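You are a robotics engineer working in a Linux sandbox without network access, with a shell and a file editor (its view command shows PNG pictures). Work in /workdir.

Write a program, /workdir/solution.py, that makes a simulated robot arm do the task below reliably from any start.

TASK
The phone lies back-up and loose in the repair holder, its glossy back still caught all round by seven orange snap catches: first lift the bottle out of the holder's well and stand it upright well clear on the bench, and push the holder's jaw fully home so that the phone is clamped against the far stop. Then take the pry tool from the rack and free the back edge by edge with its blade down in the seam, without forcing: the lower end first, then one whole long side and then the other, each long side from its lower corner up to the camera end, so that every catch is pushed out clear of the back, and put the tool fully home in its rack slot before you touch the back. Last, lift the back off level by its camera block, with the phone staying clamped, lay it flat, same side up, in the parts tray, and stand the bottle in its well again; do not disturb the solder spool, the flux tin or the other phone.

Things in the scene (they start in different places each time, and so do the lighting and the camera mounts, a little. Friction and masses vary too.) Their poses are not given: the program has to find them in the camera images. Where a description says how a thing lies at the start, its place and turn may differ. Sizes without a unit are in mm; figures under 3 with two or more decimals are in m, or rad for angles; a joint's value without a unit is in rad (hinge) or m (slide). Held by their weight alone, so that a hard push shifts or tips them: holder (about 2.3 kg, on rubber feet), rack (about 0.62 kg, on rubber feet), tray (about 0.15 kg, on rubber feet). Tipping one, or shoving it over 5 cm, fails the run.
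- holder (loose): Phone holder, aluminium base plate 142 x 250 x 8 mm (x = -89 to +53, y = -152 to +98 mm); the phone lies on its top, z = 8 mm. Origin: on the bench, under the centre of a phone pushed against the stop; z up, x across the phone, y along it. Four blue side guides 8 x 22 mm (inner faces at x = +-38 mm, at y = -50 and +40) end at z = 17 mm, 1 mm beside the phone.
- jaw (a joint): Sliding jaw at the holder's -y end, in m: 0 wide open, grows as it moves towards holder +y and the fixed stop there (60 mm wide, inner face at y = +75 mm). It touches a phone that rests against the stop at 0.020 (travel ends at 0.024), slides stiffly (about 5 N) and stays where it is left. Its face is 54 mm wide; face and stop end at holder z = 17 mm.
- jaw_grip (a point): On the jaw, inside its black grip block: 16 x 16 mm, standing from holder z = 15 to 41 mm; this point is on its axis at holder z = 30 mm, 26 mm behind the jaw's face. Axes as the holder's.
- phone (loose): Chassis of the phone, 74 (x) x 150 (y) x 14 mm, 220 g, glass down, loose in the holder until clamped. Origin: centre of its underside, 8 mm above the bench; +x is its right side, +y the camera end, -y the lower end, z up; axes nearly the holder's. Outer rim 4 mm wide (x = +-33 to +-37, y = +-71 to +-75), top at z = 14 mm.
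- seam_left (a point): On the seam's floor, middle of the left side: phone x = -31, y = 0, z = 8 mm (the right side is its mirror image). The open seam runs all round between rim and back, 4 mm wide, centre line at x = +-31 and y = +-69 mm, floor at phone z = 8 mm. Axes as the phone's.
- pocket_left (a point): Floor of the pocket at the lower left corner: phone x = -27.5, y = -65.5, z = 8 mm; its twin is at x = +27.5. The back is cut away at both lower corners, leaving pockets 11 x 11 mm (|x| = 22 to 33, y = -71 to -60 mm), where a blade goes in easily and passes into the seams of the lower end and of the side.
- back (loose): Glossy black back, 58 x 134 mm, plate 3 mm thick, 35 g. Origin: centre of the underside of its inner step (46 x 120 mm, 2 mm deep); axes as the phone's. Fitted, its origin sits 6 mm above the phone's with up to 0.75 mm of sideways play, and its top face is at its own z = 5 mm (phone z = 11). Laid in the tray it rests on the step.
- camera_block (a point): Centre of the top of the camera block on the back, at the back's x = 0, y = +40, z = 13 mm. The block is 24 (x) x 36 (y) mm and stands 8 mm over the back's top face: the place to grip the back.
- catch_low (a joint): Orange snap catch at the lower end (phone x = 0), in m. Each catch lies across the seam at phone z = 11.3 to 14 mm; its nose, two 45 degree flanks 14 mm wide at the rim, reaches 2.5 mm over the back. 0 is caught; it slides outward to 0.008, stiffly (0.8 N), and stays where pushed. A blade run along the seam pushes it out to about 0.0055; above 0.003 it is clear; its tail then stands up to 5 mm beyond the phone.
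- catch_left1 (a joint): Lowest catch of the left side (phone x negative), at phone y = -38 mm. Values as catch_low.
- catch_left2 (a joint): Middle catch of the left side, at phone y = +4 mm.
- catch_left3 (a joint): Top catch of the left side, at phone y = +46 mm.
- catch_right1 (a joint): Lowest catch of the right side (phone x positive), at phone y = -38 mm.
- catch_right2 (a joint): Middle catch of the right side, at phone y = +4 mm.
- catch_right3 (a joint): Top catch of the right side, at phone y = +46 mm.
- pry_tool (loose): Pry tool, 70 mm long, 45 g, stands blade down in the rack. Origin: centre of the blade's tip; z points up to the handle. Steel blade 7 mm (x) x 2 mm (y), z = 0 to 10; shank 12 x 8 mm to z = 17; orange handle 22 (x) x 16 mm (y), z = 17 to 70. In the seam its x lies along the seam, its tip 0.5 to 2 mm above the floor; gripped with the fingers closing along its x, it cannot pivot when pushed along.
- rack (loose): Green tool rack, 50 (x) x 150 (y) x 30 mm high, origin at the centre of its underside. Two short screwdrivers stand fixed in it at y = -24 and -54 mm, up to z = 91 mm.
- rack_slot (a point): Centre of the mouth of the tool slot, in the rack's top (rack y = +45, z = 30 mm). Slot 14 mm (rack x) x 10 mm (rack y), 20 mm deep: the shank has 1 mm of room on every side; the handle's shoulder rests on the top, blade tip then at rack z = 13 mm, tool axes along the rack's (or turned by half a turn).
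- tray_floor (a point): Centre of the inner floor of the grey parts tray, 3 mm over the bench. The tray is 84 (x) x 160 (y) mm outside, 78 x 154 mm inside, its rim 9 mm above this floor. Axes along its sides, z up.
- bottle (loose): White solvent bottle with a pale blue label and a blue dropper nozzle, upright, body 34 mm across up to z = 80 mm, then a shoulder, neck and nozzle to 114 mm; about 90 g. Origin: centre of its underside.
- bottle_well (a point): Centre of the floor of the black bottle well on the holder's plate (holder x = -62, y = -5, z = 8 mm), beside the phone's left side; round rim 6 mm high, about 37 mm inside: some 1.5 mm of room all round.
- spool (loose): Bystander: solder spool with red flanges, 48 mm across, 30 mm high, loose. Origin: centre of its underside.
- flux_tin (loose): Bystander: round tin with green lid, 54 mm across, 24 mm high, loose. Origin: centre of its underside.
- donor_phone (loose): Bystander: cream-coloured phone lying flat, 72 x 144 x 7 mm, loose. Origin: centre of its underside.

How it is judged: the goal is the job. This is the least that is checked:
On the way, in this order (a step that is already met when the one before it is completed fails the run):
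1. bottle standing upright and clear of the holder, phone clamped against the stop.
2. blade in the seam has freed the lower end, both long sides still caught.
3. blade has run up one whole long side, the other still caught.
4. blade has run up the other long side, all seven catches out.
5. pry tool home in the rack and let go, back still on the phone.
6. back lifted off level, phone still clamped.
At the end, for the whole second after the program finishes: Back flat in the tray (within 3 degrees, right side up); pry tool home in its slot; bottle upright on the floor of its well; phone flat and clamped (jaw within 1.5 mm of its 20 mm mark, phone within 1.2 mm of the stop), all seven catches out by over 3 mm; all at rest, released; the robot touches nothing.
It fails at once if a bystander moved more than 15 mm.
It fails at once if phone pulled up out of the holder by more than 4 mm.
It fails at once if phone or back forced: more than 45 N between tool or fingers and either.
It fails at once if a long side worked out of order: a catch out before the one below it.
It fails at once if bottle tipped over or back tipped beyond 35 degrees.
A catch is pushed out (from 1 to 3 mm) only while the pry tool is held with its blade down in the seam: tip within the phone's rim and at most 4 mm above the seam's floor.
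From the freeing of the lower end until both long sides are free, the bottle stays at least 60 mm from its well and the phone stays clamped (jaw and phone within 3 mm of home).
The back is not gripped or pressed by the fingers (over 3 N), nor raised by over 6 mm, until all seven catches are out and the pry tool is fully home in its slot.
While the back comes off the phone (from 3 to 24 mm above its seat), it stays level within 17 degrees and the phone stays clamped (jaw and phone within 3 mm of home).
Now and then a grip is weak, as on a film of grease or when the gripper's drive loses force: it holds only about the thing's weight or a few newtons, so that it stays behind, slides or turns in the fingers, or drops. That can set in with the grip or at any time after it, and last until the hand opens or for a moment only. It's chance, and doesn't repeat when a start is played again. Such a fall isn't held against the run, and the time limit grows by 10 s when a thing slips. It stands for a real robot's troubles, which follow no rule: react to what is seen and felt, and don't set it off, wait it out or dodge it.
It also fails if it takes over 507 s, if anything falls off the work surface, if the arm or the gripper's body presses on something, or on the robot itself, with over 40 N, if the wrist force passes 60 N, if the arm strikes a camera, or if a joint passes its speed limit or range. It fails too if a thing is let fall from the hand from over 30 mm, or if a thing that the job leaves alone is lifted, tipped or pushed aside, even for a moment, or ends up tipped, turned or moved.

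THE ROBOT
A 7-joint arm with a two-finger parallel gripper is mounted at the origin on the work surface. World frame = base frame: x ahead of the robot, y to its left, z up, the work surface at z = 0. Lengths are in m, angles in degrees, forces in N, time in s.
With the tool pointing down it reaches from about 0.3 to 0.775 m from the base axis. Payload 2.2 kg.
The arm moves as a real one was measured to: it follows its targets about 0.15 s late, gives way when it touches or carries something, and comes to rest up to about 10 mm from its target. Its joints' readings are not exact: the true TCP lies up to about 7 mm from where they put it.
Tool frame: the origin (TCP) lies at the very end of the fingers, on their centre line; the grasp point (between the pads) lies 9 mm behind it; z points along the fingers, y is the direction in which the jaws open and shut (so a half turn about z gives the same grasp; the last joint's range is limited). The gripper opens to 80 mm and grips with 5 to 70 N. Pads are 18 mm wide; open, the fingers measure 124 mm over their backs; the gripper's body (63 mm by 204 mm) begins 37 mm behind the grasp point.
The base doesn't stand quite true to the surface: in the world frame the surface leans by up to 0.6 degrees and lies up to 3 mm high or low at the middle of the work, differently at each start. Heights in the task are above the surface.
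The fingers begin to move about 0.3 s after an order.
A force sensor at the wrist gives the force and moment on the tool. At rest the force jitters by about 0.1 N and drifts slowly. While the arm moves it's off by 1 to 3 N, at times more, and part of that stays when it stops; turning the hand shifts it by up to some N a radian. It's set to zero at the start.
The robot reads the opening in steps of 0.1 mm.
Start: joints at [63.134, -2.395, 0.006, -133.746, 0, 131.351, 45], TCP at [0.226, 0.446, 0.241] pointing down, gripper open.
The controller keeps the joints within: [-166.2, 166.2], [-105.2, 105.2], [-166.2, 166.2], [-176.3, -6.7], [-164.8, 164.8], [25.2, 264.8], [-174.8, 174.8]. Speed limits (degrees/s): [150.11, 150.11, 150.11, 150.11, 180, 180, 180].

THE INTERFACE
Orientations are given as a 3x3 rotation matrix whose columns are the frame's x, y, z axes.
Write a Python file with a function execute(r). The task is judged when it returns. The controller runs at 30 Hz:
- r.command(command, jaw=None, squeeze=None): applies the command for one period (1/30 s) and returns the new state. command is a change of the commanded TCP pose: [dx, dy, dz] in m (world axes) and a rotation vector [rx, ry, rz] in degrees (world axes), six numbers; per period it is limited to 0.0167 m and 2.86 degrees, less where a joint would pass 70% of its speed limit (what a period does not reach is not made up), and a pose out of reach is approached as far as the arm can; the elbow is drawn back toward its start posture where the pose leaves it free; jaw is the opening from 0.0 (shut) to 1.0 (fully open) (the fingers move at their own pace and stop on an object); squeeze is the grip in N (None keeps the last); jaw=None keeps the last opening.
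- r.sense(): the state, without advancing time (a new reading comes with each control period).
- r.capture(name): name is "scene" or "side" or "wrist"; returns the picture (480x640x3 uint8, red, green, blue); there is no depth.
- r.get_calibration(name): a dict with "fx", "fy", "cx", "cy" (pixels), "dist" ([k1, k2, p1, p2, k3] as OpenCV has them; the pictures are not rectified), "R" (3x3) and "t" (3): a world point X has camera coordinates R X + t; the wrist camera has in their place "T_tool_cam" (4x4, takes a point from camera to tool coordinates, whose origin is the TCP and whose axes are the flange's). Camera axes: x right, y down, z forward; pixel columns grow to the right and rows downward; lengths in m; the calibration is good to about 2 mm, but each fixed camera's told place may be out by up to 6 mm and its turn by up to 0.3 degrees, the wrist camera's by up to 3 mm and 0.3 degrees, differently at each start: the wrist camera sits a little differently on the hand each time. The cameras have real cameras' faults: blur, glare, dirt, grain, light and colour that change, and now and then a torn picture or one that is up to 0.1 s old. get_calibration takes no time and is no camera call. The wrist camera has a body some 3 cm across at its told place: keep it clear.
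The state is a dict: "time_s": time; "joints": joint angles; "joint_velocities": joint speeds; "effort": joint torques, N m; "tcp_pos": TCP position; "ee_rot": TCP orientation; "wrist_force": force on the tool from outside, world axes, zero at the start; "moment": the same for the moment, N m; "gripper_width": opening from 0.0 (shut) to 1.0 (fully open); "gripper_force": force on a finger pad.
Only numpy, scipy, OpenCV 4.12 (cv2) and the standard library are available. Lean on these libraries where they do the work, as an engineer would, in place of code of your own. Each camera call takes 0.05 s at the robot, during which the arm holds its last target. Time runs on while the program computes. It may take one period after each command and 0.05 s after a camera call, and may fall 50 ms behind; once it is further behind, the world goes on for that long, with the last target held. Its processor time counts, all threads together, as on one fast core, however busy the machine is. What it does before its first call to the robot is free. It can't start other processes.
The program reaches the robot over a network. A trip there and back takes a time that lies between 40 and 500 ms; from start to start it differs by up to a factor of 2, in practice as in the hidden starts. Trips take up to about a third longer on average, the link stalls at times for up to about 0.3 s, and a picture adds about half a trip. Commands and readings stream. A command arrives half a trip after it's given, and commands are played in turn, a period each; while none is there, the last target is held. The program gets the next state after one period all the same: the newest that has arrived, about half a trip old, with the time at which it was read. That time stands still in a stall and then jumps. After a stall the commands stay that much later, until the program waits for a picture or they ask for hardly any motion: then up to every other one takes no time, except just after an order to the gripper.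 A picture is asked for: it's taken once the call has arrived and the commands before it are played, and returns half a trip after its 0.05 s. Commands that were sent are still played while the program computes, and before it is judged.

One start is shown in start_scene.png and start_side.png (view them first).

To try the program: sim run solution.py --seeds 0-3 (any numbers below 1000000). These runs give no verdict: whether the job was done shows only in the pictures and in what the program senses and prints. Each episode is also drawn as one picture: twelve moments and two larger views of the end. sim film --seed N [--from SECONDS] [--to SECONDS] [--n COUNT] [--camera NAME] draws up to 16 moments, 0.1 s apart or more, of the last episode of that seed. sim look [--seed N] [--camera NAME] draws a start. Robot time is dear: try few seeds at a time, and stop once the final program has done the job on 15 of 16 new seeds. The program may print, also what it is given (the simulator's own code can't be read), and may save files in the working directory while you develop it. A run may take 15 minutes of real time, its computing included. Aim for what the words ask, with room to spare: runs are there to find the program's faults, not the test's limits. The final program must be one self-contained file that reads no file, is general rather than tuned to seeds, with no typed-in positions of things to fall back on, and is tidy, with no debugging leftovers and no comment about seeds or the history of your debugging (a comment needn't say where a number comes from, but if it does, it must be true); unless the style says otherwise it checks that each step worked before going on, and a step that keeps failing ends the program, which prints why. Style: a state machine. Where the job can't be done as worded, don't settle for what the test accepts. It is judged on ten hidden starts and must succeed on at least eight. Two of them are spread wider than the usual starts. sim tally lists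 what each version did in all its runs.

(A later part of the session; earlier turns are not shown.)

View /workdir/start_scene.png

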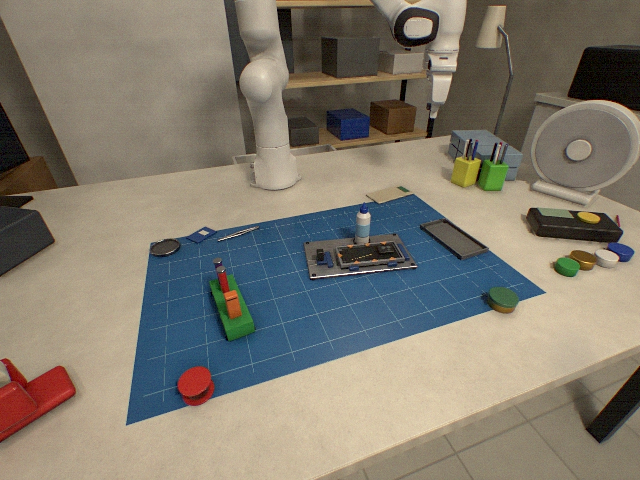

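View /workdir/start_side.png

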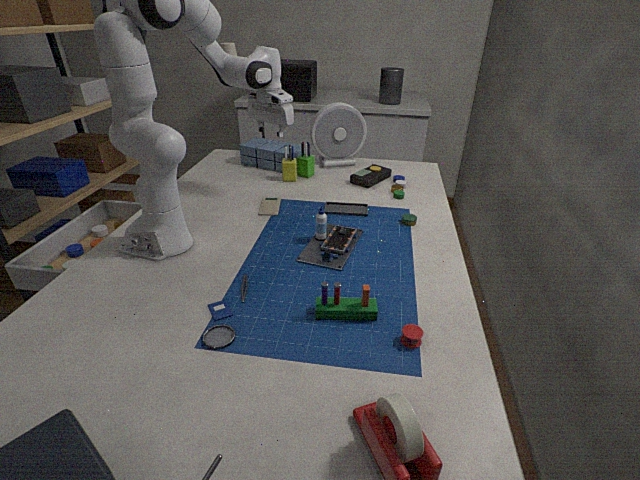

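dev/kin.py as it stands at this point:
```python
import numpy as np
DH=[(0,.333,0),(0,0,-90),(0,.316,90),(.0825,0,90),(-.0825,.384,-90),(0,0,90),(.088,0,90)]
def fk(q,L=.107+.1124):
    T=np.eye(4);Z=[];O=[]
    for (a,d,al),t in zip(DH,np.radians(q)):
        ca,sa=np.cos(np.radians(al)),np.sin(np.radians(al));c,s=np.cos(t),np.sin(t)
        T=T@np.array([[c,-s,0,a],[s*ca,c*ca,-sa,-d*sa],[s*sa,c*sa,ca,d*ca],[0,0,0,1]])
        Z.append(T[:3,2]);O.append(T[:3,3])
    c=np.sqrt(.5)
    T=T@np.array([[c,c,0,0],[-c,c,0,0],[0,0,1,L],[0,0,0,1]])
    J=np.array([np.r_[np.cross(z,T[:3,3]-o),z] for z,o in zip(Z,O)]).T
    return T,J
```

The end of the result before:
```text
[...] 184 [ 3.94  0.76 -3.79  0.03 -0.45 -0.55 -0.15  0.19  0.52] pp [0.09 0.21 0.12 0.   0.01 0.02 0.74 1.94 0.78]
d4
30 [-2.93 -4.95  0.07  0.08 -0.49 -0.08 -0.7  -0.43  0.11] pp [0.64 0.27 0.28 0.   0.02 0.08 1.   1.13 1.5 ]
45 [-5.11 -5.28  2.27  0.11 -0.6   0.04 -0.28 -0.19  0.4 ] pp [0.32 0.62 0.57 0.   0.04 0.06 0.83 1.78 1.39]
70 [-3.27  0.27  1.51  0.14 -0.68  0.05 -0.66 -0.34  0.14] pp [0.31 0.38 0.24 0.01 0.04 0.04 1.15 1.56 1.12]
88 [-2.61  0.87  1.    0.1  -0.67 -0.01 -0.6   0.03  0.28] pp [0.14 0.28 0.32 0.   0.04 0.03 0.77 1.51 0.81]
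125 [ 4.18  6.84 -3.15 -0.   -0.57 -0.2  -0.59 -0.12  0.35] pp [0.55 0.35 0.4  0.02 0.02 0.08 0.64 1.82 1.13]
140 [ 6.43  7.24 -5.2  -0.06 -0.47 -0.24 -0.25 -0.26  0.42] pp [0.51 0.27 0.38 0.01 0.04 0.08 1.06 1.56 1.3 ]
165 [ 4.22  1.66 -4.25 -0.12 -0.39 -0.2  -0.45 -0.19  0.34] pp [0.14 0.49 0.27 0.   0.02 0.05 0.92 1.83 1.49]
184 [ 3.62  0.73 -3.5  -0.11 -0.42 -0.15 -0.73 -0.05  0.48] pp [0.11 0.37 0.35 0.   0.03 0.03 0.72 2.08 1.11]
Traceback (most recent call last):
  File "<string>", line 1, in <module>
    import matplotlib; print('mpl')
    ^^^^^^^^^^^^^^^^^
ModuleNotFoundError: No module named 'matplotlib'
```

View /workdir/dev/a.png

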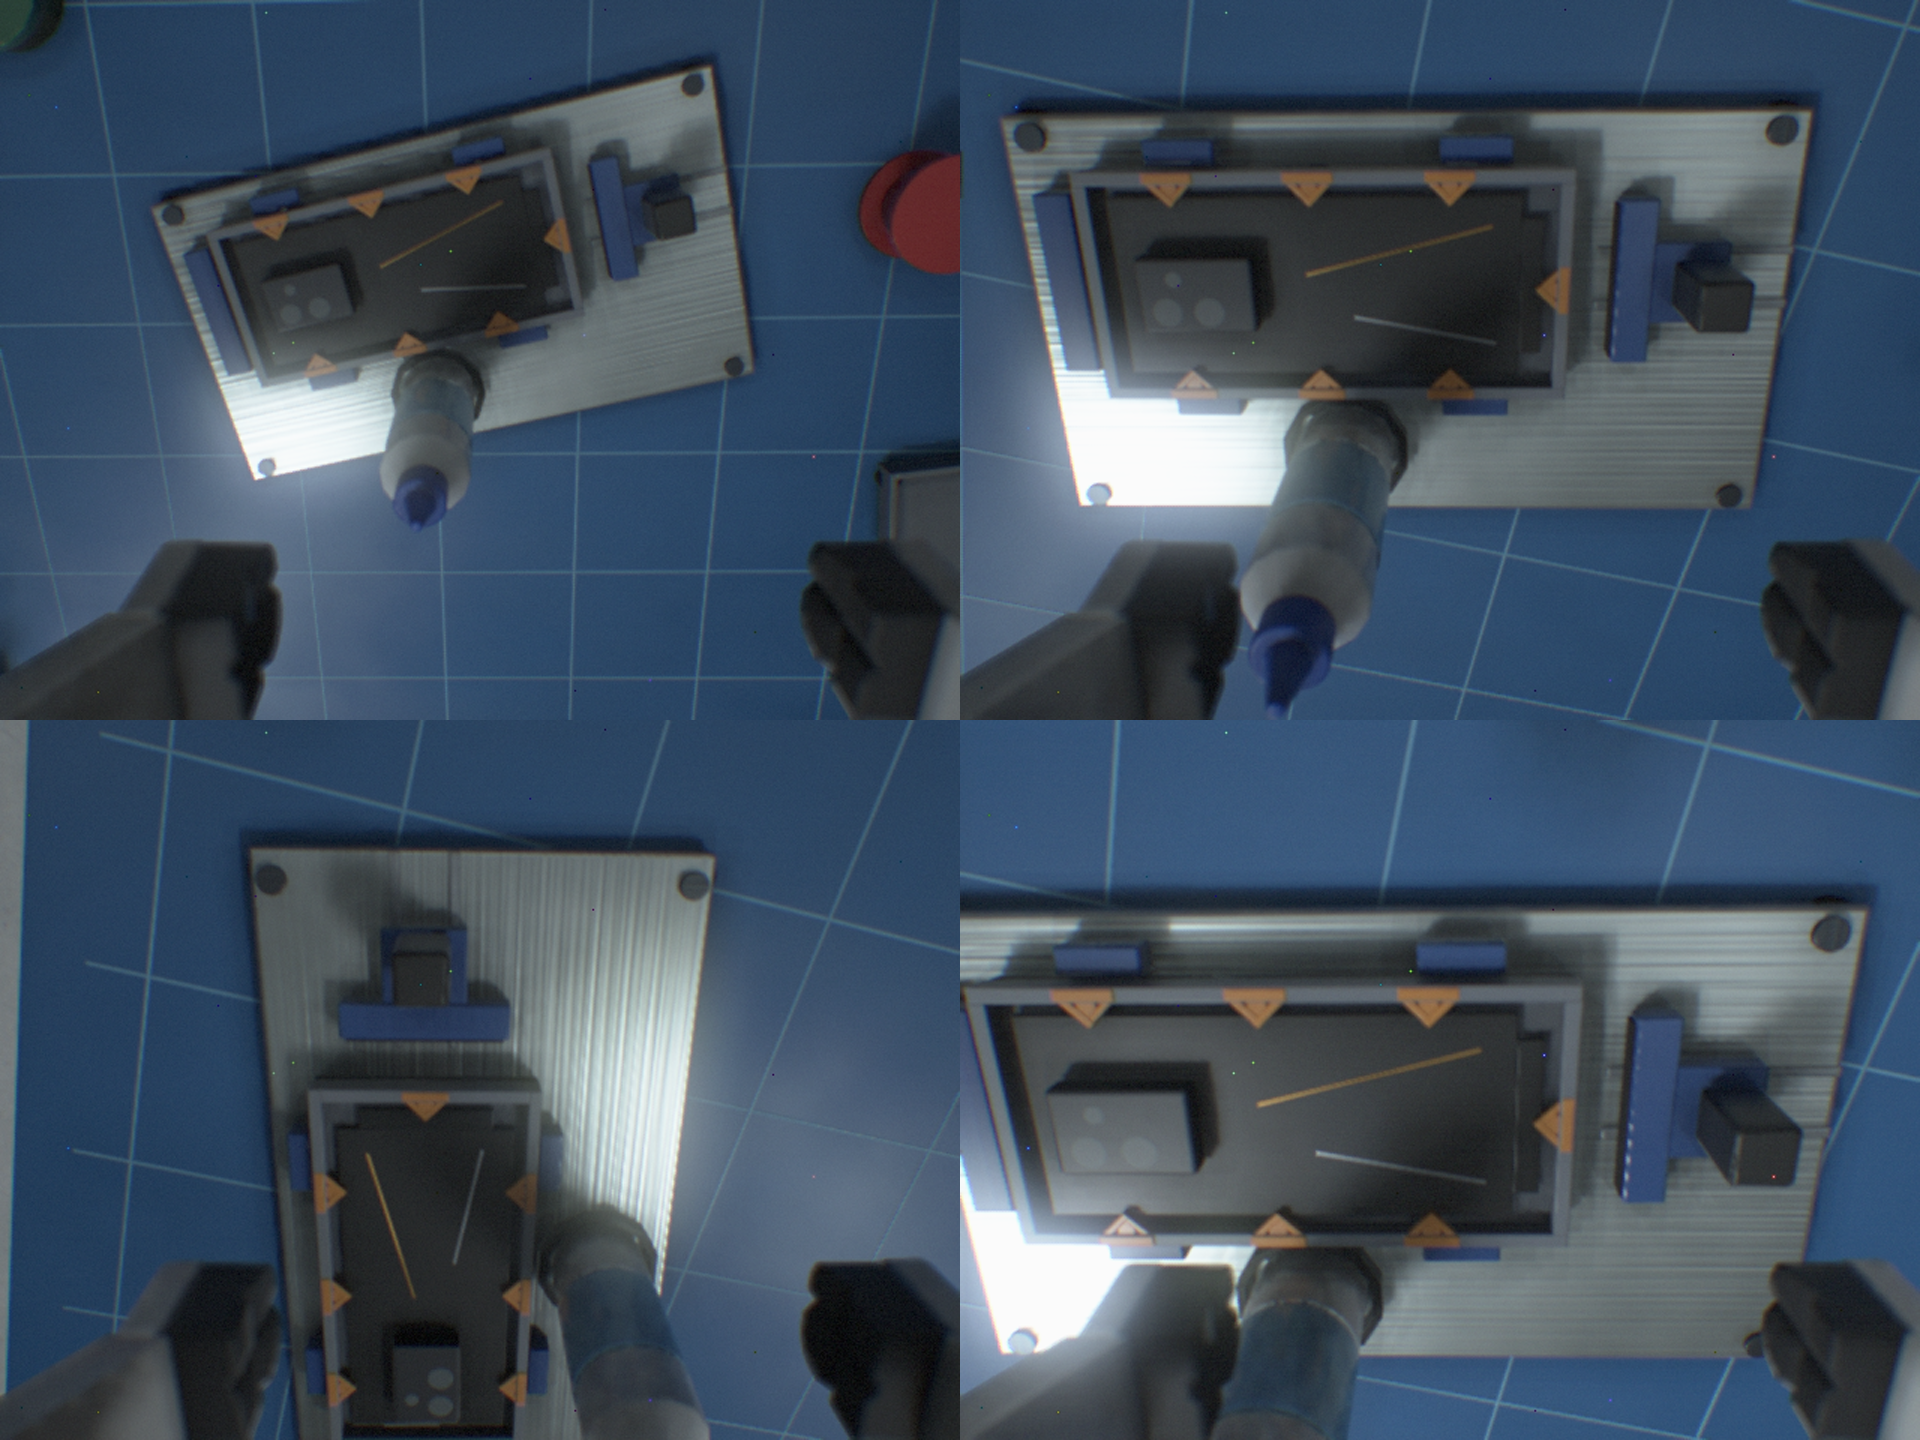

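```bash
cd /workdir && cat > dev/v4.py <<'E'
import pickle,cv2,numpy as np
from kin import *
from scipy.spatial.transform import Rotation as Ro
np.set_printoptions(precision=2,suppress=True,linewidth=200)
cal,log,shots=pickle.load(open('dev/d/e2.pkl','rb'))
i0=[i for i,l in enumerate(log) if l[0]=='K'][0]
e0=log[i0][4]['effort'];q0=log[i0][4]['joints']
for l in log[i0:i0+105]:
    print(round(l[4]['time_s'],3),l[3]*1000,l[4]['effort']-e0,l[4]['joints']-q0)
L=[l for l in log if l[0]=='d2']
for l in L[70:84]:print(round(l[4]['time_s'],3),l[4]['effort'],l[4]['joints'],l[4]['joint_velocities'])
L=[l for l in log if l[0]=='d4']
for l in L[70:84]:print(round(l[4]['time_s'],3),l[4]['effort'],l[4]['joints'],l[4]['joint_velocities'])
T,J=fk(q0);K=np.diag([40,30,50,25,35,25,10.])+J.T@np.diag([750,750,750,15,15,15.])@J
print((K@np.linalg.pinv(J)*[.001,.001,.001,.003,.003,.003]).T)
E
python3 dev/v4.py
```

```text
14.275 [1. 0. 0. 0. 0. 0.] [0. 0. 0. 0. 0. 0. 0.] [0. 0. 0. 0. 0. 0. 0.]
14.317 [1. 0. 0. 0. 0. 0.] [ 0.01  0.    0.01 -0.06 -0.01 -0.   -0.01] [ 0.02  0.   -0.03 -0.01  0.02  0.    0.01]
14.342 [1. 0. 0. 0. 0. 0.] [ 0.04  0.01  0.01 -0.07 -0.01  0.   -0.01] [ 0.04 -0.   -0.04 -0.01  0.03 -0.    0.02]
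14.383 [1. 0. 0. 0. 0. 0.] [ 0.    0.01 -0.01 -0.06 -0.01 -0.01 -0.  ] [ 0.05  0.   -0.06 -0.01  0.04  0.    0.02]
14.417 [1. 0. 0. 0. 0. 0.] [ 0.01  0.01 -0.03 -0.06 -0.   -0.   -0.01] [ 0.07 -0.   -0.08 -0.01  0.05 -0.    0.02]
14.442 [-1.  0.  0.  0.  0.  0.] [ 0.01  0.01 -0.04 -0.05 -0.   -0.   -0.  ] [ 0.09 -0.   -0.1  -0.01  0.06 -0.    0.02]
14.475 [-1.  0.  0.  0.  0.  0.] [-0.    0.01 -0.05 -0.07 -0.02 -0.01 -0.01] [ 0.11 -0.   -0.12 -0.01  0.07 -0.    0.02]
14.517 [-1.  0.  0.  0.  0.  0.] [-0.03  0.   -0.06 -0.06 -0.02  0.   -0.01] [ 0.13 -0.   -0.14 -0.01  0.08 -0.    0.03]
14.55 [-1.  0.  0.  0.  0.  0.] [-0.03 -0.01 -0.09 -0.05 -0.02 -0.02 -0.01] [ 0.15 -0.   -0.16 -0.01  0.1   0.    0.02]
14.583 [-1.  0.  0.  0.  0.  0.] [-0.03 -0.01 -0.08 -0.05 -0.02 -0.01 -0.01] [ 0.17 -0.   -0.17 -0.01  0.1  -0.    0.02]
14.617 [0. 0. 0. 0. 0. 0.] [-0.03  0.01 -0.08 -0.07 -0.01 -0.01  0.  ] [ 0.19 -0.   -0.19 -0.01  0.11  0.    0.02]
14.642 [0. 0. 0. 0. 0. 0.] [-0.04  0.   -0.1  -0.04  0.   -0.02 -0.03] [ 0.2  -0.   -0.21 -0.01  0.12 -0.    0.02]
14.658 [0. 0. 0. 0. 0. 0.] [-0.03 -0.   -0.09 -0.04  0.    0.    0.  ] [ 0.21  0.   -0.22 -0.01  0.12  0.    0.02]
14.717 [0. 0. 0. 0. 0. 0.] [-0.05  0.03 -0.12  0.3  -0.01  0.03 -0.03] [ 0.24 -0.   -0.25 -0.01  0.13 -0.    0.02]
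14.742 [0. 0. 0. 0. 0. 0.] [-0.05  0.01 -0.12  0.29 -0.    0.04 -0.03] [ 0.25 -0.   -0.26 -0.01  0.14  0.    0.02]
14.775 [0. 1. 0. 0. 0. 0.] [-0.04  0.01 -0.1   0.3  -0.    0.04 -0.04] [ 0.27 -0.   -0.28 -0.01  0.15 -0.    0.03]
14.808 [0. 1. 0. 0. 0. 0.] [-0.02 -0.   -0.09  0.29 -0.02  0.04 -0.03] [ 0.28 -0.   -0.3  -0.01  0.16  0.    0.02]
14.842 [0. 1. 0. 0. 0. 0.] [-0.01 -0.   -0.08  0.29 -0.01  0.03 -0.04] [ 0.3   0.   -0.31 -0.01  0.16 -0.    0.02]
14.883 [0. 1. 0. 0. 0. 0.] [ 0.06 -0.08 -0.04 -0.35 -0.01 -0.04 -0.04] [ 0.32  0.   -0.33 -0.01  0.17  0.    0.02]
14.917 [0. 1. 0. 0. 0. 0.] [ 0.02 -0.13 -0.08 -0.24 -0.01  0.   -0.05] [ 0.33 -0.   -0.35 -0.02  0.18  0.    0.02]
14.95 [ 0. -1.  0.  0.  0.  0.] [ 0.01 -0.21 -0.1  -0.15 -0.02  0.02 -0.03] [ 0.35 -0.   -0.36 -0.03  0.19  0.    0.02]
14.975 [ 0. -1.  0.  0.  0.  0.] [-0.02 -0.26 -0.11 -0.12 -0.01  0.01 -0.02] [ 0.36 -0.   -0.37 -0.04  0.2  -0.    0.02]
15.0 [ 0. -1.  0.  0.  0.  0.] [-0.04 -0.28 -0.13 -0.12 -0.03  0.03 -0.03] [ 0.37  0.   -0.38 -0.05  0.2  -0.    0.02]
15.05 [ 0. -1.  0.  0.  0.  0.] [-0.07 -0.2  -0.17  0.17 -0.01  0.05 -0.06] [ 0.4   0.   -0.41 -0.06  0.21 -0.    0.02]
15.083 [ 0. -1.  0.  0.  0.  0.] [-0.06 -0.22 -0.15  0.17  0.    0.08 -0.05] [ 0.42 -0.   -0.42 -0.06  0.21  0.    0.02]
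15.117 [0. 0. 0. 0. 0. 0.] [-0.05 -0.2  -0.14  0.18 -0.02  0.06 -0.05] [ 0.43 -0.   -0.44 -0.06  0.22 -0.    0.02]
15.142 [0. 0. 0. 0. 0. 0.] [-0.03 -0.22 -0.14  0.17 -0.01  0.05 -0.04] [ 0.44 -0.   -0.45 -0.06  0.22  0.    0.02]
15.175 [0. 0. 0. 0. 0. 0.] [-0.03 -0.22 -0.14  0.17  0.    0.05 -0.06] [ 0.45 -0.   -0.47 -0.06  0.23  0.    0.02]
15.217 [0. 0. 0. 0. 0. 0.] [ 0.39 -0.2   0.23  0.2  -0.02  0.05 -0.02] [ 0.47 -0.   -0.48 -0.06  0.24 -0.    0.02]
15.25 [0. 0. 0. 0. 0. 0.] [ 0.2  -0.21  0.04  0.19 -0.02  0.03 -0.03] [ 0.49 -0.   -0.49 -0.06  0.25  0.    0.02]
15.283 [0. 0. 1. 0. 0. 0.] [ 0.04 -0.23 -0.08  0.18 -0.02  0.07 -0.02] [ 0.52 -0.   -0.49 -0.06  0.26  0.    0.02]
15.308 [0. 0. 1. 0. 0. 0.] [-0.05 -0.21 -0.17  0.2  -0.02  0.06 -0.01] [ 0.54 -0.   -0.49 -0.06  0.26  0.    0.02]
15.342 [0. 0. 1. 0. 0. 0.] [-0.15 -0.22 -0.25  0.19 -0.04  0.06  0.  ] [ 0.57 -0.   -0.5  -0.06  0.27  0.    0.02]
15.383 [0. 0. 1. 0. 0. 0.] [-1.07 -0.23 -1.06  0.17  0.01  0.04 -0.06] [ 0.59  0.   -0.52 -0.06  0.28 -0.    0.03]
15.408 [0. 0. 1. 0. 0. 0.] [-0.83 -0.22 -0.83  0.16  0.02  0.05 -0.07] [ 0.61 -0.   -0.54 -0.05  0.28  0.    0.02]
15.442 [ 0.  0. -1.  0.  0.  0.] [-0.49 -0.23 -0.49  0.16 -0.01  0.06 -0.11] [ 0.61 -0.   -0.58 -0.06  0.28 -0.    0.02]
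15.475 [ 0.  0. -1.  0.  0.  0.] [-0.19 -0.24 -0.15  0.17 -0.01  0.06 -0.13] [ 0.61 -0.   -0.62 -0.06  0.28  0.    0.02]
15.5 [ 0.  0. -1.  0.  0.  0.] [-0.03 -0.24 -0.    0.16 -0.02  0.05 -0.13] [ 0.61  0.   -0.66 -0.06  0.28 -0.    0.02]
15.542 [ 0.  0. -1.  0.  0.  0.] [ 0.45 -0.25  0.41  0.19 -0.01  0.07 -0.11] [ 0.61 -0.   -0.7  -0.06  0.28 -0.    0.02]
15.558 [ 0.  0. -1.  0.  0.  0.] [ 0.58 -0.24  0.49  0.19 -0.03  0.07 -0.09] [ 0.61 -0.   -0.72 -0.06  0.29 -0.    0.02]
15.617 [0. 0. 0. 0. 0. 0.] [ 0.33 -0.23  0.19  0.19 -0.01  0.07 -0.08] [ 0.61  0.   -0.72 -0.06  0.3  -0.    0.02]
15.65 [0. 0. 0. 0. 0. 0.] [ 0.15 -0.24  0.03  0.16 -0.02  0.07 -0.06] [ 0.63 -0.   -0.72 -0.06  0.31 -0.    0.02]
15.683 [0. 0. 0. 0. 0. 0.] [-0.   -0.25 -0.1   0.18 -0.03  0.05 -0.06] [ 0.66 -0.   -0.72 -0.06  0.32  0.    0.02]
15.708 [0. 0. 0. 0. 0. 0.] [-0.07 -0.62 -0.17  0.4  -0.01  0.07 -0.07] [ 0.67  0.   -0.72 -0.06  0.32 -0.    0.03]
15.75 [0. 0. 0. 0. 0. 0.] [-0.18 -0.69 -0.28  0.48 -0.    0.06 -0.05] [ 0.7  -0.01 -0.72 -0.06  0.33 -0.    0.02]
15.783 [0. 0. 0. 3. 0. 0.] [-0.21 -0.65 -0.34  0.45  0.    0.06 -0.07] [ 0.72 -0.01 -0.72 -0.06  0.34  0.    0.02]
15.817 [0. 0. 0. 3. 0. 0.] [-0.2  -0.62 -0.34  0.42 -0.01  0.04 -0.06] [ 0.73 -0.01 -0.73 -0.06  0.34 -0.    0.02]
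15.85 [0. 0. 0. 3. 0. 0.] [-0.16 -0.58 -0.29  0.41 -0.    0.06 -0.07] [ 0.73 -0.02 -0.73 -0.06  0.35 -0.    0.02]
15.875 [0. 0. 0. 3. 0. 0.] [-0.13  0.13 -0.3  -0.05 -0.01  0.04 -0.07] [ 0.74 -0.02 -0.73 -0.06  0.35 -0.    0.02]
15.892 [0. 0. 0. 3. 0. 0.] [-0.12  0.37 -0.3  -0.2  -0.    0.04 -0.07] [ 0.74 -0.02 -0.74 -0.06  0.35 -0.    0.02]
15.95 [ 0.  0.  0. -3.  0.  0.] [-0.03  0.32 -0.2  -0.17 -0.01  0.05 -0.09] [ 0.75 -0.02 -0.76 -0.07  0.36 -0.    0.02]
15.983 [ 0.  0.  0. -3.  0.  0.] [ 0.01  0.31 -0.16 -0.13 -0.01  0.06 -0.08] [ 0.76 -0.02 -0.77 -0.07  0.36  0.    0.02]
16.017 [ 0.  0.  0. -3.  0.  0.] [ 0.02 -0.07 -0.15  0.09 -0.02  0.05 -0.1 ] [ 0.76 -0.02 -0.79 -0.07  0.37  0.    0.02]
16.05 [ 0.  0.  0. -3.  0.  0.] [ 0.03 -0.18 -0.14  0.17  0.    0.05 -0.11] [ 0.77 -0.02 -0.79 -0.07  0.37 -0.    0.02]
16.083 [ 0.  0.  0. -3.  0.  0.] [ 0.03 -0.18 -0.15  0.16 -0.02  0.06 -0.1 ] [ 0.78 -0.02 -0.81 -0.07  0.37 -0.    0.02]
16.117 [0. 0. 0. 0. 0. 0.] [ 0.02 -0.18 -0.15  0.17 -0.02  0.06 -0.11] [ 0.78 -0.02 -0.81 -0.07  0.38 -0.    0.03]
16.142 [0. 0. 0. 0. 0. 0.] [ 0.01 -0.19 -0.17  0.17 -0.02  0.06 -0.1 ] [ 0.79 -0.02 -0.82 -0.07  0.38 -0.    0.02]
16.175 [0. 0. 0. 0. 0. 0.] [-0.11 -0.19 -0.21  0.16  0.04  0.05 -0.13] [ 0.8  -0.02 -0.83 -0.07  0.39  0.    0.02]
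16.208 [0. 0. 0. 0. 0. 0.] [-0.18 -0.2  -0.27  0.16  0.01  0.07 -0.17] [ 0.8  -0.02 -0.83 -0.07  0.42  0.    0.02]
16.242 [0. 0. 0. 0. 0. 0.] [-0.12 -0.2  -0.26  0.17 -0.01  0.05 -0.18] [ 0.8  -0.02 -0.83 -0.07  0.46 -0.    0.02]
16.275 [0. 0. 0. 0. 3. 0.] [-0.11 -0.19 -0.21  0.16 -0.03  0.08 -0.18] [ 0.8  -0.02 -0.83 -0.07  0.5   0.    0.02]
16.317 [0. 0. 0. 0. 3. 0.] [-0.08 -0.18 -0.19  0.15 -0.02  0.05 -0.18] [ 0.8  -0.02 -0.84 -0.07  0.53 -0.    0.03]
16.342 [0. 0. 0. 0. 3. 0.] [-0.04 -0.18 -0.19  0.15 -0.04  0.07 -0.19] [ 0.8  -0.02 -0.84 -0.07  0.55  0.    0.02]
16.375 [0. 0. 0. 0. 3. 0.] [ 0.26 -0.18 -0.08  0.17 -0.23  0.06 -0.12] [ 0.8  -0.02 -0.84 -0.07  0.55  0.    0.02]
16.417 [0. 0. 0. 0. 3. 0.] [ 0.24 -0.18 -0.04  0.17 -0.28  0.04 -0.09] [ 0.83 -0.02 -0.87 -0.07  0.56 -0.    0.02]
16.45 [ 0.  0.  0.  0. -3.  0.] [ 0.12 -0.18 -0.12  0.17 -0.28  0.05 -0.1 ] [ 0.86 -0.02 -0.89 -0.07  0.56  0.    0.03]
16.483 [ 0.  0.  0.  0. -3.  0.] [ 0.   -0.19 -0.2   0.18 -0.24  0.07 -0.08] [ 0.9  -0.02 -0.92 -0.07  0.55 -0.    0.02]
16.517 [ 0.  0.  0.  0. -3.  0.] [-0.23 -0.2  -0.31  0.16 -0.13  0.06 -0.1 ] [ 0.93 -0.02 -0.94 -0.07  0.55  0.    0.03]
16.55 [ 0.  0.  0.  0. -3.  0.] [-0.28 -0.21 -0.37  0.19 -0.1   0.06 -0.13] [ 0.96 -0.02 -0.96 -0.07  0.56 -0.    0.02]
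16.583 [ 0.  0.  0.  0. -3.  0.] [-0.23 -0.2  -0.38  0.19 -0.1   0.05 -0.12] [ 0.97 -0.02 -0.96 -0.07  0.56  0.    0.02]
16.617 [0. 0. 0. 0. 0. 0.] [-0.16 -0.22 -0.33  0.18 -0.1   0.04 -0.13] [ 0.98 -0.02 -0.97 -0.07  0.56  0.    0.03]
16.65 [0. 0. 0. 0. 0. 0.] [-0.11 -0.2  -0.28  0.18 -0.09  0.07 -0.13] [ 0.98 -0.02 -0.97 -0.07  0.55 -0.    0.02]
16.683 [0. 0. 0. 0. 0. 0.] [-0.06 -0.15 -0.26  0.27 -0.12 -0.05 -0.14] [ 0.97 -0.02 -0.98 -0.07  0.56  0.    0.02]
16.717 [0. 0. 0. 0. 0. 0.] [-0.02 -0.14 -0.2   0.28 -0.1  -0.07 -0.15] [ 0.98 -0.02 -0.99 -0.07  0.56  0.    0.03]
16.75 [0. 0. 0. 0. 0. 0.] [ 0.01 -0.14 -0.21  0.27 -0.1  -0.08 -0.14] [ 0.98 -0.02 -0.99 -0.07  0.56 -0.    0.02]
16.775 [0. 0. 0. 0. 0. 3.] [ 0.01 -0.15 -0.19  0.28 -0.09 -0.07 -0.14] [ 0.97 -0.02 -1.   -0.07  0.56 -0.    0.02]
16.817 [0. 0. 0. 0. 0. 3.] [ 0.02 -0.13 -0.19  0.28 -0.09 -0.07 -0.13] [ 0.97 -0.02 -1.01 -0.07  0.55 -0.    0.02]
16.842 [0. 0. 0. 0. 0. 3.] [ 0.03 -0.14 -0.21  0.29 -0.08 -0.08 -0.13] [ 0.98 -0.02 -1.01 -0.07  0.55  0.    0.02]
16.883 [0. 0. 0. 0. 0. 3.] [ 0.03 -0.26 -0.21  0.07 -0.11  0.19 -0.12] [ 0.97 -0.02 -1.01 -0.07  0.56 -0.    0.02]
16.9 [0. 0. 0. 0. 0. 3.] [ 0.03 -0.26 -0.21  0.09 -0.09  0.17 -0.14] [ 0.98 -0.02 -1.01 -0.07  0.56  0.    0.02]
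16.942 [ 0.  0.  0.  0.  0. -3.] [-0.01 -0.26 -0.23  0.07 -0.09  0.2  -0.13] [ 0.98 -0.02 -1.01 -0.07  0.55  0.    0.03]
16.975 [ 0.  0.  0.  0.  0. -3.] [-0.01 -0.29 -0.25  0.07 -0.1   0.2  -0.13] [ 0.99 -0.02 -1.02 -0.07  0.55  0.    0.02]
17.017 [ 0.  0.  0.  0.  0. -3.] [-0.04 -0.25 -0.25  0.1  -0.07  0.14 -0.14] [ 1.   -0.02 -1.03 -0.07  0.56 -0.    0.02]
17.05 [ 0.  0.  0.  0.  0. -3.] [-0.05 -0.19 -0.28  0.18 -0.07  0.06 -0.13] [ 1.01 -0.02 -1.04 -0.07  0.56  0.    0.03]
17.075 [ 0.  0.  0.  0.  0. -3.] [-0.06 -0.2  -0.27  0.19 -0.08  0.06 -0.11] [ 1.02 -0.02 -1.04 -0.07  0.55 -0.    0.02]
17.108 [0. 0. 0. 0. 0. 0.] [-0.04 -0.2  -0.25  0.17 -0.07  0.07 -0.14] [ 1.03 -0.02 -1.05 -0.07  0.55  0.    0.02]
17.15 [0. 0. 0. 0. 0. 0.] [-0.04 -0.2  -0.26  0.17 -0.06  0.06 -0.12] [ 1.03 -0.02 -1.05 -0.07  0.56  0.    0.02]
17.183 [0. 0. 0. 0. 0. 0.] [-0.02 -0.21 -0.24  0.19 -0.05  0.06 -0.15] [ 1.04 -0.02 -1.06 -0.07  0.56  0.    0.02]
17.217 [0. 0. 0. 0. 0. 0.] [-0.   -0.21 -0.21  0.18 -0.08  0.07 -0.21] [ 1.04 -0.02 -1.07 -0.07  0.55 -0.    0.02]
17.242 [0. 0. 0. 0. 0. 0.] [-0.   -0.22 -0.22  0.18 -0.1   0.06 -0.21] [ 1.04 -0.02 -1.07 -0.07  0.55 -0.    0.02]
17.283 [0. 0. 0. 0. 0. 0.] [-0.02 -0.21 -0.25  0.18 -0.1   0.06 -0.21] [ 1.05 -0.02 -1.07 -0.07  0.55  0.    0.02]
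17.308 [1.67 0.   0.   0.   0.   0.  ] [-0.02 -0.23 -0.25  0.17 -0.09  0.05 -0.21] [ 1.05 -0.02 -1.07 -0.07  0.56  0.    0.02]
17.35 [3.34 0.   0.   0.   0.   0.  ] [-0.04 -0.2  -0.29  0.18 -0.08  0.07 -0.19] [ 1.05 -0.02 -1.07 -0.07  0.55  0.    0.02]
17.383 [4.97 0.   0.   0.   0.   0.  ] [-0.08 -0.2  -0.34  0.19 -0.    0.06 -0.05] [ 1.06 -0.02 -1.08 -0.07  0.55  0.    0.02]
17.392 [6.58 0.   0.   0.   0.   0.  ] [-0.05 -0.21 -0.33  0.18 -0.02  0.06 -0.06] [ 1.06 -0.02 -1.08 -0.07  0.56  0.    0.02]
17.425 [8.13 0.   0.   0.   0.   0.  ] [-0.06 -0.22 -0.28  0.18 -0.02  0.05 -0.06] [ 1.07 -0.02 -1.09 -0.07  0.55  0.    0.02]
17.483 [9.64 0.   0.   0.   0.   0.  ] [-0.02 -0.21 -0.24  0.17 -0.02  0.06 -0.07] [ 1.09 -0.02 -1.12 -0.07  0.56  0.    0.02]
17.517 [11.07  0.    0.    0.    0.    0.  ] [ 0.   -0.21 -0.21  0.17 -0.01  0.06 -0.09] [ 1.1  -0.02 -1.13 -0.07  0.56  0.    0.02]
17.542 [12.42  0.    0.    0.    0.    0.  ] [ 0.03 -0.2  -0.19  0.19 -0.05  0.06 -0.13] [ 1.1  -0.02 -1.14 -0.07  0.56  0.    0.02]
17.575 [13.69  0.    0.    0.    0.    0.  ] [ 0.03 -0.21 -0.2   0.19 -0.05  0.06 -0.13] [ 1.11 -0.02 -1.15 -0.07  0.56 -0.    0.03]
17.608 [14.86  0.    0.    0.    0.    0.  ] [-0.01 -0.23 -0.23  0.18 -0.03  0.05 -0.14] [ 1.11 -0.02 -1.15 -0.07  0.56 -0.    0.02]
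17.65 [15.93  0.    0.    0.    0.    0.  ] [-0.02 -0.21 -0.27  0.18 -0.02  0.05 -0.14] [ 1.12 -0.02 -1.15 -0.07  0.56 -0.    0.02]
17.683 [16.89  0.    0.    0.    0.    0.  ] [-0.03 -0.2  -0.27  0.21 -0.04  0.06 -0.13] [ 1.12 -0.02 -1.15 -0.07  0.56 -0.    0.02]
17.717 [17.72  0.    0.    0.    0.    0.  ] [-0.05 -0.21 -0.29  0.19 -0.04  0.06 -0.15] [ 1.12 -0.02 -1.15 -0.07  0.56  0.    0.02]
17.75 [18.44  0.    0.    0.    0.    0.  ] [-0.09 -0.16 -0.33  0.76 -0.02  0.14 -0.14] [ 1.13 -0.02 -1.15 -0.07  0.56 -0.    0.02]
47.475 [ -0.13 -38.71   0.11  22.29   1.06   2.22   0.31] [   3.8    21.61    0.39 -114.9    -0.32  137.2    49.02] [ 0.09  0.23 -0.11  0.44  0.75  0.63  1.56]
47.517 [  0.73 -38.04   0.76  21.66   0.64   2.06   0.2 ] [   3.81   21.62    0.4  -114.88   -0.32  137.2    49.03] [ 0.45  0.3   0.26  0.01  0.06 -0.35  0.26]
47.542 [ -0.2  -38.71   0.03  22.25   1.03   2.21   0.3 ] [   3.81   21.63    0.39 -114.88   -0.32  137.2    49.05] [ 0.17  0.14 -0.08  0.32  0.68  0.65  1.44]
47.583 [  0.66 -38.04   0.68  21.61   0.64   2.04   0.19] [   3.83   21.64    0.4  -114.86   -0.32  137.2    49.06] [ 0.35  0.28  0.16 -0.03 -0.03 -0.33  0.24]
47.617 [  0.59 -38.04   0.65  21.56   0.61   2.02   0.17] [   3.83   21.65    0.4  -114.85   -0.32  137.2    49.08] [ 0.21  0.09 -0.37  0.62 -0.05  0.16 -0.21]
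47.65 [  0.58 -38.06   0.61  21.6    0.64   2.05   0.2 ] [   3.84   21.65    0.4  -114.85   -0.32  137.2    49.07] [ 0.3   0.27  0.1   0.04 -0.   -0.35  0.16]
47.683 [  0.55 -38.07   0.59  21.54   0.63   2.01   0.17] [   3.84   21.66    0.4  -114.84   -0.32  137.2    49.1 ] [ 0.19  0.13 -0.33  0.55 -0.07  0.21 -0.25]
47.717 [  0.52 -38.07   0.56  21.59   0.66   2.06   0.19] [   3.85   21.66    0.4  -114.83   -0.32  137.2    49.1 ] [ 0.37  0.32  0.19  0.04  0.05 -0.32  0.21]
47.725 [ -0.45 -38.66  -0.21  22.19   1.07   2.2    0.38] [   3.85   21.66    0.4  -114.83   -0.32  137.2    49.09] [ 0.27  0.22  0.4  -0.02 -0.19 -0.18 -0.02]
47.783 [  0.47 -38.07   0.49  21.58   0.64   2.05   0.17] [   3.86   21.67    0.4  -114.82   -0.32  137.2    49.12] [ 0.29  0.24  0.23 -0.1   0.03 -0.38  0.2 ]
47.817 [  0.45 -38.07   0.48  21.51   0.61   2.01   0.16] [   3.86   21.68    0.4  -114.81   -0.31  137.2    49.13] [ 0.13  0.05 -0.35  0.57 -0.16  0.19 -0.29]
47.85 [  0.42 -38.11   0.45  21.57   0.64   2.05   0.17] [   3.87   21.68    0.41 -114.81   -0.31  137.2    49.13] [ 0.33  0.23  0.22 -0.13 -0.01 -0.41  0.12]
47.875 [ -0.51 -38.8   -0.28  22.2    1.04   2.19   0.3 ] [   3.87   21.69    0.41 -114.8    -0.31  137.2    49.14] [0.06 0.1  0.13 0.33 0.64 0.73 0.99]
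47.917 [  0.36 -38.13   0.4   21.55   0.64   2.04   0.16] [   3.88   21.7     0.4  -114.8    -0.31  137.2    49.15] [ 0.29  0.23  0.19 -0.   -0.03 -0.22  0.1 ]
60.342 [ -1.44 -39.2   -0.85  22.55   1.22   2.33   0.37] [   3.91   21.68    0.35 -114.8    -0.06  137.14   49.21] [-0.37  0.17 -0.53  1.19 -0.03  0.18  1.76]
60.375 [  1.66 -37.1    1.6   20.47  -0.07   1.75  -0.13] [   3.9    21.68    0.35 -114.76   -0.06  137.14   49.24] [-0.21 -0.12 -0.2   0.91  0.12 -0.04 -0.04]
60.408 [  2.08 -36.83   1.9   20.19  -0.45   1.7   -0.27] [   3.91   21.69    0.35 -114.75   -0.06  137.14   49.23] [ 0.95  0.51  0.1  -0.12 -0.37 -0.1  -0.01]
60.442 [ -0.99 -38.95  -0.56  22.25   0.85   2.26   0.33] [   3.94   21.71    0.35 -114.75   -0.07  137.14   49.24] [ 0.65  0.7   0.24 -0.05  0.02 -0.52 -0.02]
60.475 [ -1.6  -39.26  -1.01  22.55   1.24   2.32   0.38] [   3.94   21.73    0.35 -114.74   -0.07  137.14   49.27] [-0.41  0.18 -0.61  0.96  0.03  0.12  1.41]
60.508 [  1.61 -37.24   1.59  20.49  -0.09   1.76  -0.16] [   3.93   21.73    0.34 -114.71   -0.07  137.14   49.28] [-0.26 -0.21 -0.29  0.66  0.14 -0.04  0.06]
60.55 [  1.93 -37.22   1.81  20.34  -0.45   1.77  -0.28] [   3.94   21.73    0.34 -114.71   -0.07  137.13   49.28] [ 1.11  0.82  0.01  0.14 -0.4  -0.15  0.01]
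60.583 [ -1.89 -39.6   -1.3   22.8    1.28   2.4    0.46] [   3.96   21.76    0.34 -114.71   -0.08  137.14   49.28] [ 0.22  0.52  0.15  0.11 -0.2   0.16  0.43]
60.617 [ -1.23 -39.26  -0.63  22.43   1.22   2.27   0.35] [   3.96   21.76    0.34 -114.69   -0.08  137.13   49.32] [-0.59 -0.13 -0.59  0.89 -0.02 -0.02  0.94]
60.642 [  1.58 -37.33   1.55  20.5   -0.06   1.76  -0.18] [   3.95   21.76    0.33 -114.67   -0.07  137.14   49.32] [-0.25 -0.26 -0.4   0.65  0.11 -0.03  0.08]
60.675 [  1.96 -37.05   1.78  20.17  -0.45   1.73  -0.31] [   3.95   21.76    0.33 -114.67   -0.08  137.13   49.32] [ 0.9   0.5   0.24 -0.11 -0.37 -0.3   0.04]
60.717 [ -1.92 -39.65  -1.31  22.77   1.28   2.39   0.45] [   3.98   21.79    0.34 -114.67   -0.08  137.13   49.32] [ 0.19  0.43  0.1  -0.03 -0.17  0.03  0.26]
60.75 [ -1.3  -39.33  -0.68  22.43   1.23   2.29   0.34] [   3.97   21.79    0.32 -114.65   -0.08  137.13   49.35] [-0.59 -0.23 -0.58  0.91 -0.07 -0.04  0.72]
60.767 [  0.63 -38.     0.82  21.1    0.35   1.92   0.01] [   3.97   21.8     0.32 -114.64   -0.08  137.13   49.35] [-0.39 -0.2  -0.6   0.85 -0.12  0.22 -0.11]
[[-0.02 -0.06 -0.02  0.43 -0.01  0.13 -0.  ]
 [ 0.5   0.    0.49  0.02  0.05  0.01  0.02]
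 [-0.   -0.51  0.01  0.32  0.    0.02 -0.  ]
 [-0.08 -0.    0.08 -0.    0.16  0.01 -0.03]
 [-0.    0.08  0.    0.02  0.01 -0.16 -0.  ]
 [ 0.03  0.    0.07 -0.   -0.04  0.   -0.07]]
```

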